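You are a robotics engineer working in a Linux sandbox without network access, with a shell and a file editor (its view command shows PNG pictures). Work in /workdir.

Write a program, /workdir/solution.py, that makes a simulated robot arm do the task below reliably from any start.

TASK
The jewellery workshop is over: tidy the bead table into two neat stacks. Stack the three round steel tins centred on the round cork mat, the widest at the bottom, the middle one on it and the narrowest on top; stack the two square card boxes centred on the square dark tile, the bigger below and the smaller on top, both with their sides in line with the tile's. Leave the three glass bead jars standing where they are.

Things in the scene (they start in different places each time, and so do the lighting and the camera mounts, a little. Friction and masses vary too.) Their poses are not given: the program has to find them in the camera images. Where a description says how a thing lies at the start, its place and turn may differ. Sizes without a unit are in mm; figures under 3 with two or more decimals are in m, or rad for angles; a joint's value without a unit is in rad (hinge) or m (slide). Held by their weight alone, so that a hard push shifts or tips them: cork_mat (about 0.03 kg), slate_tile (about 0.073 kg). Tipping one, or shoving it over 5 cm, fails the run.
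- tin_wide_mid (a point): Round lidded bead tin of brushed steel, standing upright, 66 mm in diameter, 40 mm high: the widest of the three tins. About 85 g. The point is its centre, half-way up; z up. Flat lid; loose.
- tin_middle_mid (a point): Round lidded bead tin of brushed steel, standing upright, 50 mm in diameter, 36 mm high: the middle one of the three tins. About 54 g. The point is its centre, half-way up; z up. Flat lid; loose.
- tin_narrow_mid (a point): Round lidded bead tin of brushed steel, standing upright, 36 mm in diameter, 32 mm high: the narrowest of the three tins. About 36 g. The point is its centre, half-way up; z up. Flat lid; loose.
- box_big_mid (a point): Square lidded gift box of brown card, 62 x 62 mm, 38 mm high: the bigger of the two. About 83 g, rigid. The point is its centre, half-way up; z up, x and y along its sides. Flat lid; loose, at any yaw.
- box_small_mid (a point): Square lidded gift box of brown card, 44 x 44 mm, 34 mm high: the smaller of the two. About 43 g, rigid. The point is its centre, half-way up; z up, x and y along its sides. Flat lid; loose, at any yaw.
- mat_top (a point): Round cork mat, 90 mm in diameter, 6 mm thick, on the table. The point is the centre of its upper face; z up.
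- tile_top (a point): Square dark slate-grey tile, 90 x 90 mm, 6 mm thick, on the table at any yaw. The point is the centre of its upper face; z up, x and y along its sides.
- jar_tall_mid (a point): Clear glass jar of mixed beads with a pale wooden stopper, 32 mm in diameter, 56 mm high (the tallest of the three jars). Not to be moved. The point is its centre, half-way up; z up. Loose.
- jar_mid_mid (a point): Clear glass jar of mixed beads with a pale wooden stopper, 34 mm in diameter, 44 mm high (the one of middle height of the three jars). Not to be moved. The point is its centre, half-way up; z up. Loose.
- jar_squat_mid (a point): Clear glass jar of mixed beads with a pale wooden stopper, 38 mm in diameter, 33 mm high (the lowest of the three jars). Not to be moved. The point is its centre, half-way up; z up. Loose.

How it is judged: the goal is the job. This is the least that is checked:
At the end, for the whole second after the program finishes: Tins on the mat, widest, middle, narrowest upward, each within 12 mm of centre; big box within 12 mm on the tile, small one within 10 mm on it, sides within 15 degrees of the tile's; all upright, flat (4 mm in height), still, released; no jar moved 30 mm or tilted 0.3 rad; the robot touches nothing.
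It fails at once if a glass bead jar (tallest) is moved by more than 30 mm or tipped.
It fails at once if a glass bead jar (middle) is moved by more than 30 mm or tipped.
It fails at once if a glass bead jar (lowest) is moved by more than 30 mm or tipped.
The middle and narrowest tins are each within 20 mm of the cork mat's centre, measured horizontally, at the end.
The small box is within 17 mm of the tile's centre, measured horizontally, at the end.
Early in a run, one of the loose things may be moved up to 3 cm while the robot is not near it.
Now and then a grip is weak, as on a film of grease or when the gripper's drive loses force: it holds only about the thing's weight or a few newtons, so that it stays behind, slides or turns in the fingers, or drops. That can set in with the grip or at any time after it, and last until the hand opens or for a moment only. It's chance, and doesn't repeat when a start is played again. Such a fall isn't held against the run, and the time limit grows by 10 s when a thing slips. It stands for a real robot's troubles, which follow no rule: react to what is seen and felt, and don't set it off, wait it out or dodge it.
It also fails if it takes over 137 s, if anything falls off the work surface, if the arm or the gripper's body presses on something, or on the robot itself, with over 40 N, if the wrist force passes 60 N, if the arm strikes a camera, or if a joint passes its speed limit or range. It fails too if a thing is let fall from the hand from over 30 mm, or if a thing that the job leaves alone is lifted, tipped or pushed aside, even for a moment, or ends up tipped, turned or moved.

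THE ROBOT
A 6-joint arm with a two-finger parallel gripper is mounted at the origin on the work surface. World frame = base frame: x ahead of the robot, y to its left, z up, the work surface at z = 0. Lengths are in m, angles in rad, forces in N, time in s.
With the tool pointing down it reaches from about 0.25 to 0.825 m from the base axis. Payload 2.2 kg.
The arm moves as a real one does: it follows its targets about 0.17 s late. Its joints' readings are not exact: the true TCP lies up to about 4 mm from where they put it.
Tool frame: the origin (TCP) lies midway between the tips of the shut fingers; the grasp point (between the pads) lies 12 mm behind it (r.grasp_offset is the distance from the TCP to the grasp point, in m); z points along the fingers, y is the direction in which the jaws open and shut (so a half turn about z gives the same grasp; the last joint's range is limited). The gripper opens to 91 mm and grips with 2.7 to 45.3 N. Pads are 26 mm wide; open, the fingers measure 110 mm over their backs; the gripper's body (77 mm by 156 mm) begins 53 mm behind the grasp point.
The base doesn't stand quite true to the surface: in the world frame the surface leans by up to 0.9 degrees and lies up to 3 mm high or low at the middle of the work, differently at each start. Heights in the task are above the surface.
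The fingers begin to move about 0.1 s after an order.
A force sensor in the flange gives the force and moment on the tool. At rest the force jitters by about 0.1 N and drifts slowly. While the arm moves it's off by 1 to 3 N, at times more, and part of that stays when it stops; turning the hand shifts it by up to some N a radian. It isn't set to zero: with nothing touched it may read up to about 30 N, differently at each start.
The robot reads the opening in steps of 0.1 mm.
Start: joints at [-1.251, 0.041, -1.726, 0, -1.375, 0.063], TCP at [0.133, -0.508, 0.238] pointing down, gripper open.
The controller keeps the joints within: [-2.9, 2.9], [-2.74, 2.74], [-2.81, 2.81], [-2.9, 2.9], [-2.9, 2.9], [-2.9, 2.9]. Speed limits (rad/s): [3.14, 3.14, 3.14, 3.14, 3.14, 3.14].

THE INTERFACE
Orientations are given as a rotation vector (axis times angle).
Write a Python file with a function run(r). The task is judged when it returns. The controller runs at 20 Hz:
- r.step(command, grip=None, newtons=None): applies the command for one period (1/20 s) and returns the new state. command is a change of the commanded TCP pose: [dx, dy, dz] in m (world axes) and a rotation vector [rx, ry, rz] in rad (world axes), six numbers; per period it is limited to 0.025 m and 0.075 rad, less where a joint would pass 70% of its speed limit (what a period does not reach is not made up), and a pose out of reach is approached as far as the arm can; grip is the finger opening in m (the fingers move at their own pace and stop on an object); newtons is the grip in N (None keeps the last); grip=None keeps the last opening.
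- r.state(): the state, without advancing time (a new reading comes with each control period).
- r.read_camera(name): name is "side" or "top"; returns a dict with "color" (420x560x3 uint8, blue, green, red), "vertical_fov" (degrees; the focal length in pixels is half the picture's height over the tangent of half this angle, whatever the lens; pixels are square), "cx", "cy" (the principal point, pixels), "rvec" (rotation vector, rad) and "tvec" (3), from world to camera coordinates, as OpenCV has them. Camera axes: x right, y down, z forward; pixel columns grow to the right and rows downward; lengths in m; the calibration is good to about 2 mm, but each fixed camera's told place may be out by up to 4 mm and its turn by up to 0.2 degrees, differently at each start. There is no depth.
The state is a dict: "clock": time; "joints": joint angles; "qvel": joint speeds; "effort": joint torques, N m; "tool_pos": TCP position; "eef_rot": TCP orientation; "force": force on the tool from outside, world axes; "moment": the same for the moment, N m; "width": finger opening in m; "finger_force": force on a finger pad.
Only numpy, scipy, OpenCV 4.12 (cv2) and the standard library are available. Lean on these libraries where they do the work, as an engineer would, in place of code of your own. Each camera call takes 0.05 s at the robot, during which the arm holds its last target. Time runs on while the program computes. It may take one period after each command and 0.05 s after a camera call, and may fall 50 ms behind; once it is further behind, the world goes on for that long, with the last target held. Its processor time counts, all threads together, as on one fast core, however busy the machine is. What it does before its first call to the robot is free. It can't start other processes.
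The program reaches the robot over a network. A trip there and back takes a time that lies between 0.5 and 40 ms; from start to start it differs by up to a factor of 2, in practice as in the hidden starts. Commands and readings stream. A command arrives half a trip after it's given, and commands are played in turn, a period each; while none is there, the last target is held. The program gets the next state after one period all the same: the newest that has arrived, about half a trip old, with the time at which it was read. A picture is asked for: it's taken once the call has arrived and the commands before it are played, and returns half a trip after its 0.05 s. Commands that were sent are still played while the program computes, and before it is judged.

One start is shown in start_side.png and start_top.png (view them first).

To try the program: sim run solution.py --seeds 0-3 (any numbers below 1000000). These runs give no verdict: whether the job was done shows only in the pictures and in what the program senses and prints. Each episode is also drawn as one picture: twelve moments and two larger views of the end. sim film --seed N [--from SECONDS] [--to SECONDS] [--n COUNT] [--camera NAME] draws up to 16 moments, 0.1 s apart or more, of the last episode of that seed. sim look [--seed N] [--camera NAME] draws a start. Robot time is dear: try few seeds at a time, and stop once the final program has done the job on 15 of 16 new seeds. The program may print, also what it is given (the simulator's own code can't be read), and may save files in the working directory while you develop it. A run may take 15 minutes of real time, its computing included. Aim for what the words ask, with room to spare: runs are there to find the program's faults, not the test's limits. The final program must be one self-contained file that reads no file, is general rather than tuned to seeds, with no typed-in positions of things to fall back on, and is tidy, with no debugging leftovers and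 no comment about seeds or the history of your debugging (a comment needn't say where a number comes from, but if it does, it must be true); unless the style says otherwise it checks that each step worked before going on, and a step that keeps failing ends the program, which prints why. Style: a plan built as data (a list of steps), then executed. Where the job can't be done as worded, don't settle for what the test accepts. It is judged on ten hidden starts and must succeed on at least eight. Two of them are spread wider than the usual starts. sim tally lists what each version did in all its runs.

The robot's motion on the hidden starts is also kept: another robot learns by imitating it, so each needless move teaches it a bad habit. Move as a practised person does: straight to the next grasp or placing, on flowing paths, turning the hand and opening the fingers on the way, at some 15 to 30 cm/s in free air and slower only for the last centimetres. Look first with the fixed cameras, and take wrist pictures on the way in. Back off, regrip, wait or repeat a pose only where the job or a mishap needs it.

View /workdir/start_side.png

View /workdir/start_top.png

```bash
cd /workdir; ls -la; sim --help; sim run --help; sim look --help; nproc; python3 -V
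```

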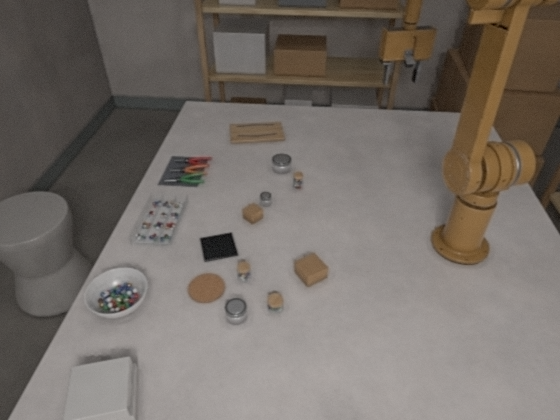

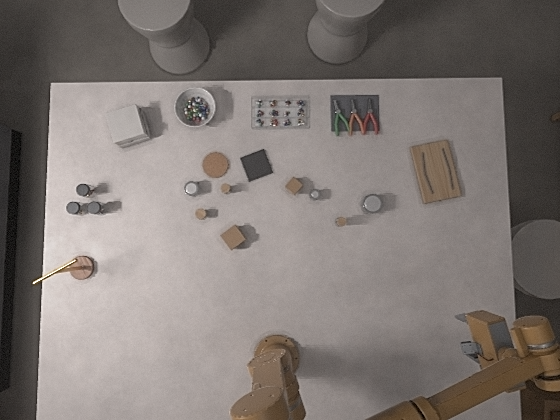

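```text
total 608
drwxr-xr-x  3 agent agent   4096 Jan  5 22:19 .
drwxr-xr-x 23 root  root    4096 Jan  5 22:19 ..
drwxr-xr-x  2 agent agent   4096 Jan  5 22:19 pics
-rw-r--r--  1 agent agent 290463 Jan  1  1970 start_side.png
-rw-r--r--  1 agent agent 318695 Jan  1  1970 start_top.png
usage: sim [-h] {run,look,film,tally} ...

positional arguments:
  {run,look,film,tally}

options:
  -h, --help            show this help message and exit
usage: sim run [-h] [--seeds SEEDS] [--film] program

positional arguments:
  program

options:
  -h, --help     show this help message and exit
  --seeds SEEDS
  --film
usage: sim look [-h] [--seed SEED] [--camera CAMERA]

options:
  -h, --help       show this help message and exit
  --seed SEED
  --camera CAMERA
4
Python 3.13.15
```

```bash
cd /workdir; mkdir -p data; cat > cap.py <<'E'
import numpy as np, pickle, time
def run(r):
    s=r.state(); print(s, r.grasp_offset, [a for a in dir(r) if not a.startswith('_')])
    d={'state':s}
    for n in ('top','side'):
        d[n]=[r.read_camera(n) for _ in range(4)]
        print(n,{k:v for k,v in d[n][0].items() if k!='color'})
    print(r.state()['clock'])
    pickle.dump(d,open('data/c_%d.pkl'%int(abs(d['top'][0]['tvec'][0])*1e7),'wb'))
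E
time sim run cap.py --seeds 0-3; ls data pics; sim film --help; sim tally
```

```text
seed 0: ran (1.73 s)
  peaks (forces smoothed over 0.04 s; joint_speed as a share of its limit): {'wrist_N': 0.02, 'joint_speed': 0.0}
  printed:
    {'clock': 0.0, 'joints': array([-1.25141096e+00,  4.16104254e-02, -1.72703339e+00,  1.38040707e-04,
           -1.37459906e+00,  6.25617214e-02]), 'qvel': array([ 1.77157460e-04, -2.02837229e-04,  1.39611959e-05, -1.89061915e-04,
           -5.49327760e-04,  4.59201239e-05]), 'effort': array([-3.38503519e-02, -1.94799050e+01,  1.28077296e+01, -4.70831658e-01,
           -8.05583937e-03,  5.72347191e-03]), 'tool_pos': array([ 0.13325071, -0.5073883 ,  0.23766147]), 'eef_rot': array([-2.48678027e+00,  1.91807555e+00,  2.02777528e-03]), 'force': array([  3.39627347,   6.38856075, -10.69196708]), 'moment': array([ 0.21989525, -0.01311736,  0.06278982]), 'finger_force': 0.0, 'width': 0.091378} 0.0115 ['PlanningError', 'grasp_offset', 'read_camera', 'state', 'step']
    top {'vertical_fov': 61.022919196837044, 'cx': 274.81313908948954, 'cy': 209.3131824373365, 'rvec': array([ 2.1697882 , -2.18323897,  0.08343228]), 'tvec': array([-0.01964065,  0.50606372,  1.15384792])}
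    side {'vertical_fov': 52.25610364502483, 'cx': 278.9210925132378, 'cy': 212.53333096401852, 'rvec': array([ 0.16416549, -2.80121953,  1.33485786]), 'tvec': array([0.49898705, 0.09655351, 1.13723818])}
    0.4333
seed 1: ran (1.73 s)
  peaks (forces smoothed over 0.04 s; joint_speed as a share of its limit): {'wrist_N': 0.01, 'joint_speed': 0.0}
  printed:
    {'clock': 0.0, 'joints': array([-1.25141022e+00,  4.16302443e-02, -1.72705662e+00,  1.12976906e-04,
           -1.37459080e+00,  6.26087384e-02]), 'qvel': array([-3.68007322e-04,  1.46432345e-05,  2.04212411e-04, -1.71521325e-05,
           -8.01073418e-04, -3.53436411e-05]), 'effort': array([ 1.78841563e-01, -1.96169565e+01,  1.27937093e+01, -4.43664054e-01,
            2.32689592e-03,  1.35591280e-02]), 'tool_pos': array([ 0.13324191, -0.507384  ,  0.23764038]), 'eef_rot': array([-2.48674129e+00,  1.91812751e+00,  2.09468134e-03]), 'force': array([ 0.91293902, -6.18956128, -2.75974374]), 'moment': array([ 0.02141449, -0.00152975,  0.02186631]), 'finger_force': 0.0, 'width': 0.091378} 0.0115 ['PlanningError', 'grasp_offset', 'read_camera', 'state', 'step']
    top {'vertical_fov': 61.022919196837044, 'cx': 274.81313908948954, 'cy': 209.3131824373365, 'rvec': array([ 2.15881378, -2.20288069,  0.08783778]), 'tvec': array([-7.49032851e-05,  5.04427554e-01,  1.17606802e+00])}
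    side {'vertical_fov': 52.25610364502483, 'cx': 278.9210925132378, 'cy': 212.53333096401852, 'rvec': array([ 0.10864274, -2.80014058,  1.33196688]), 'tvec': array([0.500158  , 0.06901235, 1.16156987])}
    0.4333
seed 2: ran (1.74 s)
  peaks (forces smoothed over 0.04 s; joint_speed as a share of its limit): {'wrist_N': 0.01, 'joint_speed': 0.0}
  printed:
    {'clock': 0.0, 'joints': array([-1.25136501e+00,  4.16267399e-02, -1.72704715e+00,  1.37971314e-04,
           -1.37461399e+00,  6.26232152e-02]), 'qvel': array([ 4.36015455e-05, -1.71021431e-04, -1.73471037e-04,  8.15173433e-04,
            1.84280158e-03, -2.29900081e-04]), 'effort': array([-8.62538682e-02, -1.94852129e+01,  1.28113138e+01, -4.77050579e-01,
           -2.07397199e-03, -1.04099250e-02]), 'tool_pos': array([ 0.1332708 , -0.50737249,  0.23764596]), 'eef_rot': array([-2.48674550e+00,  1.91807951e+00,  2.08645712e-03]), 'force': array([-0.25517398, -2.27708102, -9.20194627]), 'moment': array([ 0.03997427, -0.14035173,  0.03469103]), 'finger_force': 0.0, 'width': 0.091378} 0.0115 ['PlanningError', 'grasp_offset', 'read_camera', 'state', 'step']
    top {'vertical_fov': 61.022919196837044, 'cx': 274.81313908948954, 'cy': 209.3131824373365, 'rvec': array([ 2.19988455, -2.16587849,  0.11462053]), 'tvec': array([-0.02979393,  0.50690873,  1.17299932])}
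    side {'vertical_fov': 52.25610364502483, 'cx': 278.9210925132378, 'cy': 212.53333096401852, 'rvec': array([ 0.16436137, -2.79617328,  1.30880886]), 'tvec': array([0.51126116, 0.09437076, 1.16489151])}
    0.4417
seed 3: ran (1.75 s)
  peaks (forces smoothed over 0.04 s; joint_speed as a share of its limit): {'wrist_N': 0.02, 'joint_speed': 0.0}
  printed:
    {'clock': 0.0, 'joints': array([-1.25137372e+00,  4.16298042e-02, -1.72706148e+00,  1.40655956e-04,
           -1.37456455e+00,  6.25995982e-02]), 'qvel': array([-0.00032295,  0.00034151, -0.00026577,  0.00046552,  0.00014122,
           -0.00024648]), 'effort': array([-2.08556694e-01, -1.97386336e+01,  1.27658899e+01, -4.76551802e-01,
           -1.20787317e-02, -2.25394169e-03]), 'tool_pos': array([ 0.13326997, -0.50738199,  0.23763695]), 'eef_rot': array([-2.48677178e+00,  1.91807127e+00,  2.04243751e-03]), 'force': array([3.04558366, 0.05933516, 0.42423289]), 'moment': array([-0.00852873, -0.03822017,  0.02949305]), 'finger_force': 0.0, 'width': 0.091378} 0.0115 ['PlanningError', 'grasp_offset', 'read_camera', 'state', 'step']
    top {'vertical_fov': 61.022919196837044, 'cx': 274.81313908948954, 'cy': 209.3131824373365, 'rvec': array([ 2.20228779, -2.1522069 ,  0.06301945]), 'tvec': array([-0.0063873 ,  0.48528882,  1.18031228])}
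    side {'vertical_fov': 52.25610364502483, 'cx': 278.9210925132378, 'cy': 212.53333096401852, 'rvec': array([ 0.14186521, -2.76391776,  1.36970033]), 'tvec': array([0.48345232, 0.09761896, 1.14496808])}
    0.45
4 run
data:
c_196406.pkl
c_297939.pkl
c_63872.pkl
c_749.pkl

pics:
usage: sim film [-h] [--seed SEED] [--from START] [--to STOP] [--n N]
                [--camera CAMERA]

options:
  -h, --help       show this help message and exit
  --seed SEED
  --from START
  --to STOP
  --n N
  --camera CAMERA
version 1, cap.py: 4 runs, on seeds 0-3; peak wrist force 0 N, highest fall 0 mm, largest shift of a thing to be left alone 0 mm
The program as it stands hasn't run.

real	0m4.847s
user	0m0.023s
sys	0m0.004s
```

```bash
cd /workdir; sim look --seed 5; sim look --seed 5 --camera top; ls pics; cat > v.py <<'E'
import pickle,cv2,numpy as np,glob
fs=['196406','749','297939','63872']
for cam,crop in (('top',(100,290,130,430)),('side',(130,350,120,420))):
  ims=[]
  for f in fs:
    d=pickle.load(open(f'data/c_{f}.pkl','rb'))
    a=np.array([x['color'] for x in d[cam]]).astype(float)
    print(cam,a.std(0,ddof=1).mean(), a.mean((1,2,3)))
    R=cv2.Rodrigues(d[cam][0]['rvec'])[0]; print(-R.T@d[cam][0]['tvec'])
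    im=a.mean(0)[crop[0]:crop[1],crop[2]:crop[3]]
    ims.append(cv2.resize(im,None,fx=3.2,fy=3.2,interpolation=cv2.INTER_CUBIC))
  cv2.imwrite(f'v_{cam}.png',np.vstack([np.hstack(ims[:2]),np.hstack(ims[2:])]))
E
python3 v.py
```

View /workdir/v_top.png

View /workdir/v_side.png

```text
picture: /workdir/pics/look_1.png
picture: /workdir/pics/look_2.png
look_1.png
look_2.png
top 2.0591564300948932 [125.52968679 125.52320862 125.5288322  125.5267602 ]
[ 0.40919024 -0.0292887   1.19145154]
top 2.0710475135532778 [122.67043367 122.66568594 122.66626701 122.66484694]
[ 0.40891012 -0.00852647  1.21256049]
top 2.270953490454786 [103.998322   104.0053458  103.99202948 104.00170351]
[ 0.40032119 -0.00424794  1.21387662]
top 2.183253739163442 [117.01290958 117.01067744 117.01183673 117.00924036]
[ 0.39871352 -0.01377632  1.21223795]
side 1.6816707043923853 [111.52350907 111.52641156 111.52374858 111.52419643]
[0.41698107 0.87296211 0.78465614]
side 1.7182531255306004 [112.01749433 112.01967262 112.02348498 112.02059524]
[0.42608912 0.89466761 0.78878593]
side 1.5978636465299518 [119.8031987  119.80312075 119.80319444 119.80860544]
[0.4098666  0.88824435 0.81871692]
side 1.6217056879825371 [116.31587302 116.31814484 116.31962868 116.31889598]
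[0.38484206 0.898077   0.77431376]
[ WARN:0@0.137] global loadsave.cpp:1063 imwrite_ Unsupported depth image for selected encoder is fallbacked to CV_8U.
```

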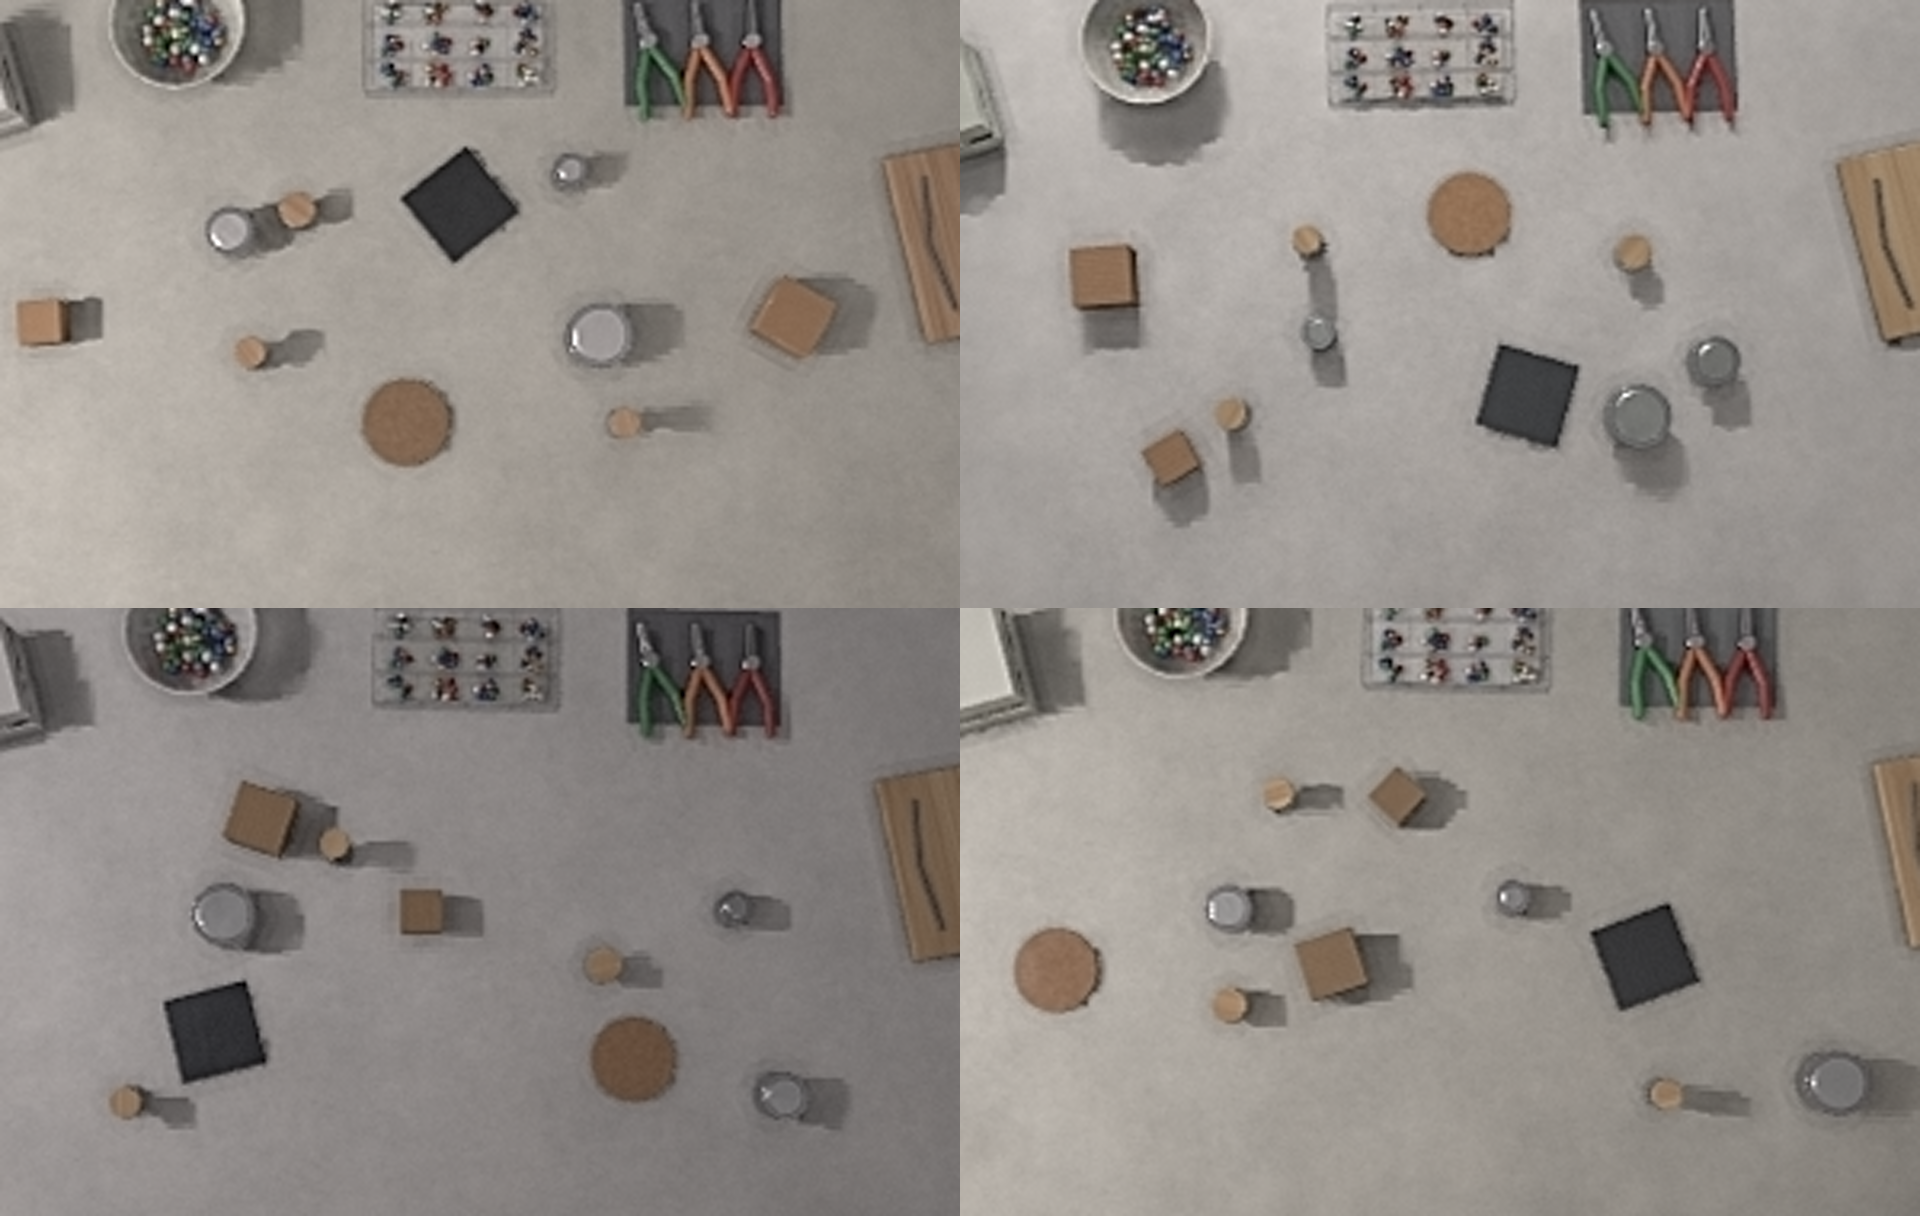

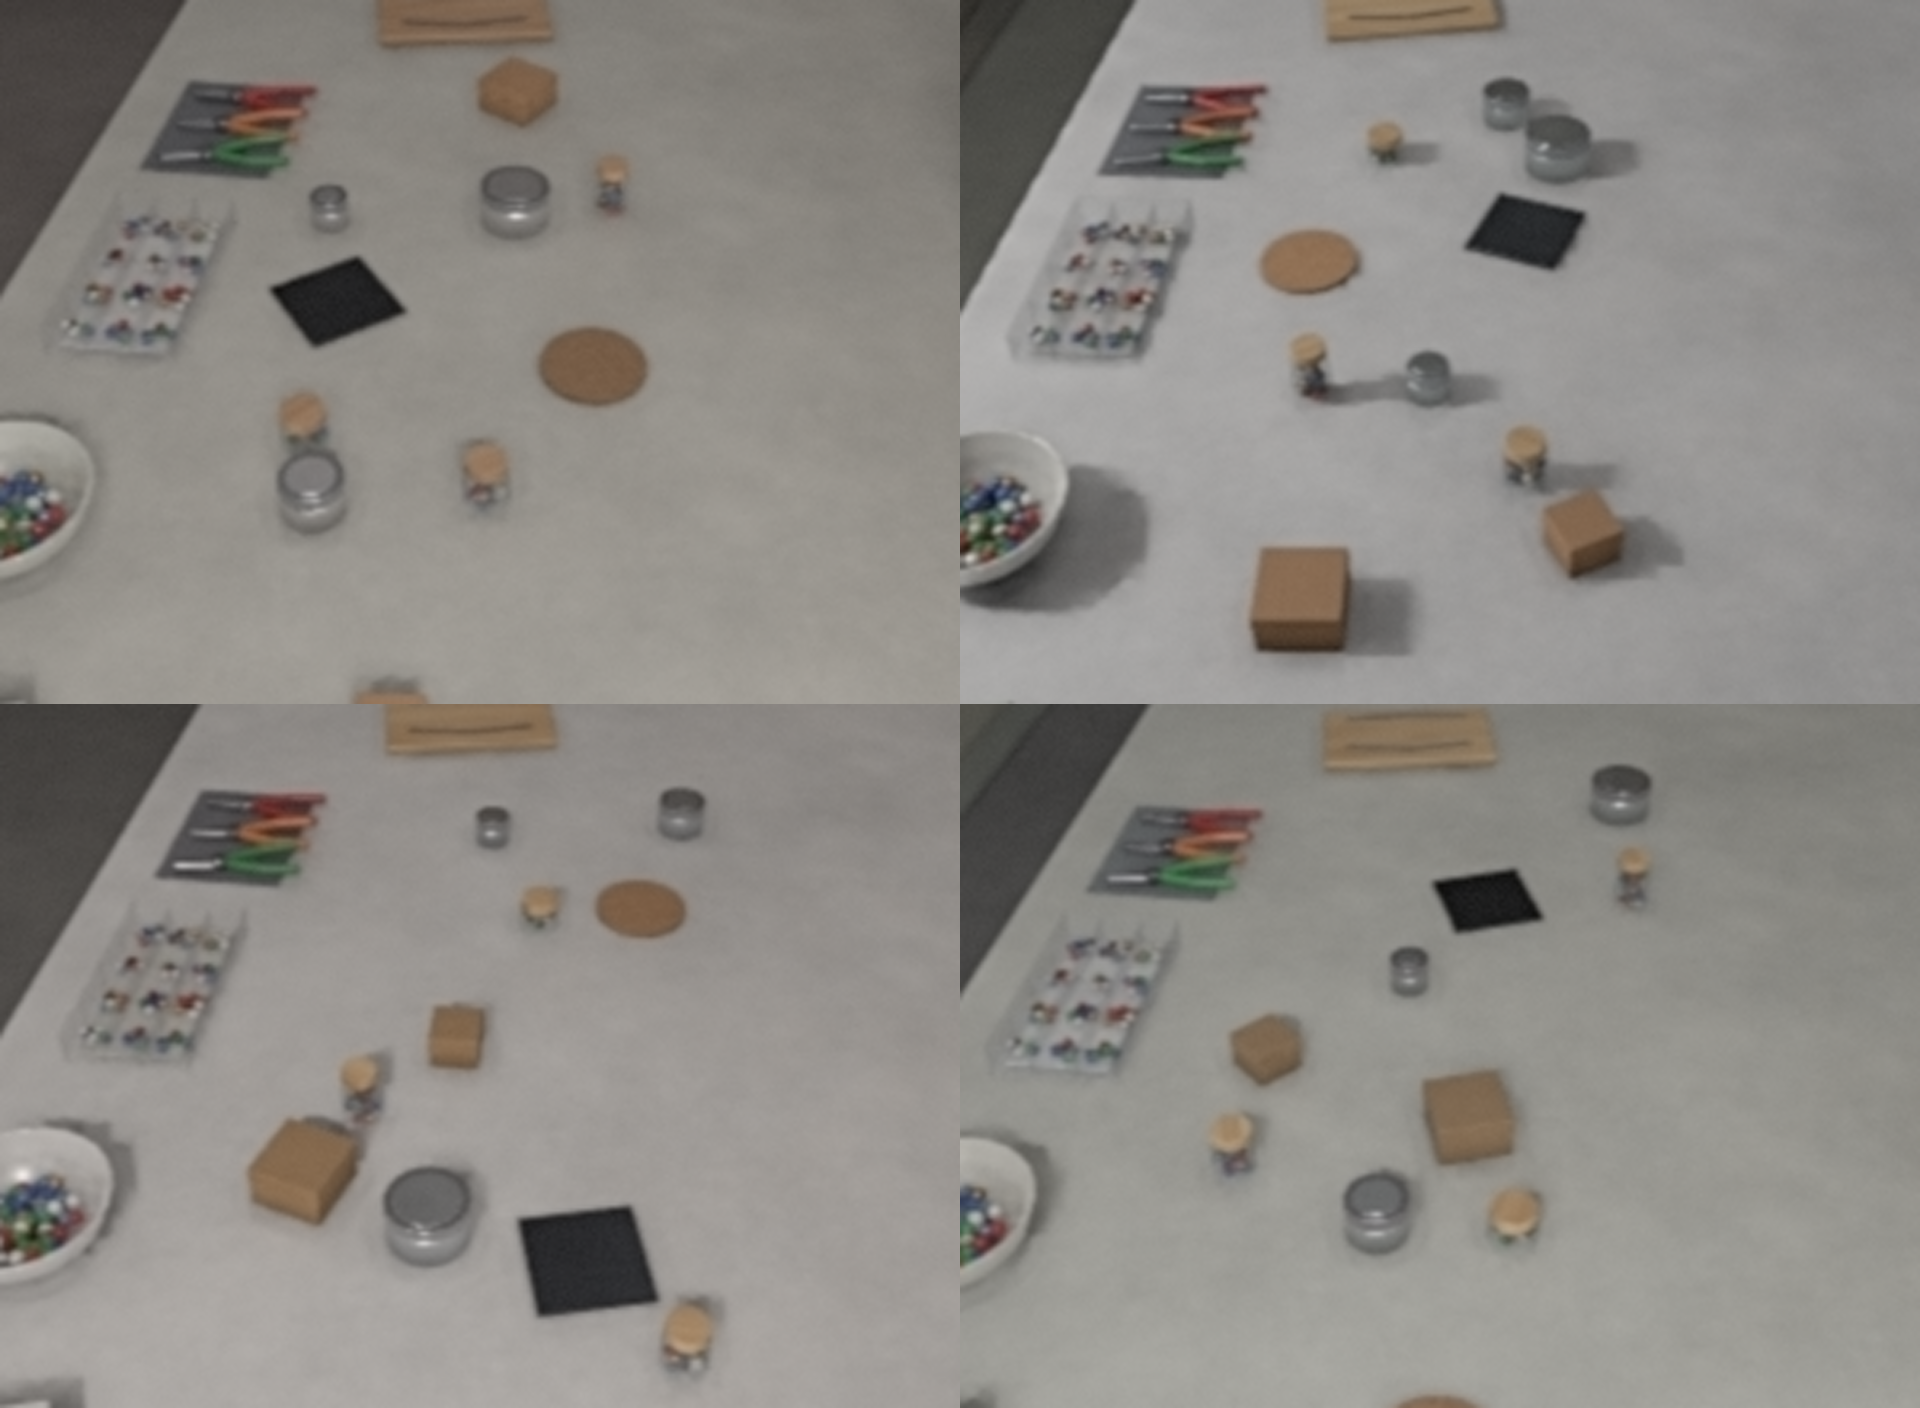

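```bash
cd /workdir; python3 -c "
import cv2
for i in (1,2): print(cv2.imread(f'pics/look_{i}.png').shape)"; time sim look --seed 0 --camera top; sim look --seed 0 --camera wrist; python3 -c "
import cv2,pickle,numpy as np
a=cv2.imread('pics/look_3.png').astype(float); b=pickle.load(open('data/c_196406.pkl','rb'))['top'][0]['color']; print(a.shape, np.abs(a-b).mean())"; python3 -c "import matplotlib"
```

View /workdir/pics/look_1.png

```text
(420, 560, 3)
(420, 560, 3)
picture: /workdir/pics/look_3.png
(420, 560, 3) 0.0

real	0m0.176s
user	0m0.025s
sys	0m0.000s
refused: cameras: side, top
Traceback (most recent call last):
  File "<string>", line 1, in <module>
    import matplotlib
ModuleNotFoundError: No module named 'matplotlib'
```

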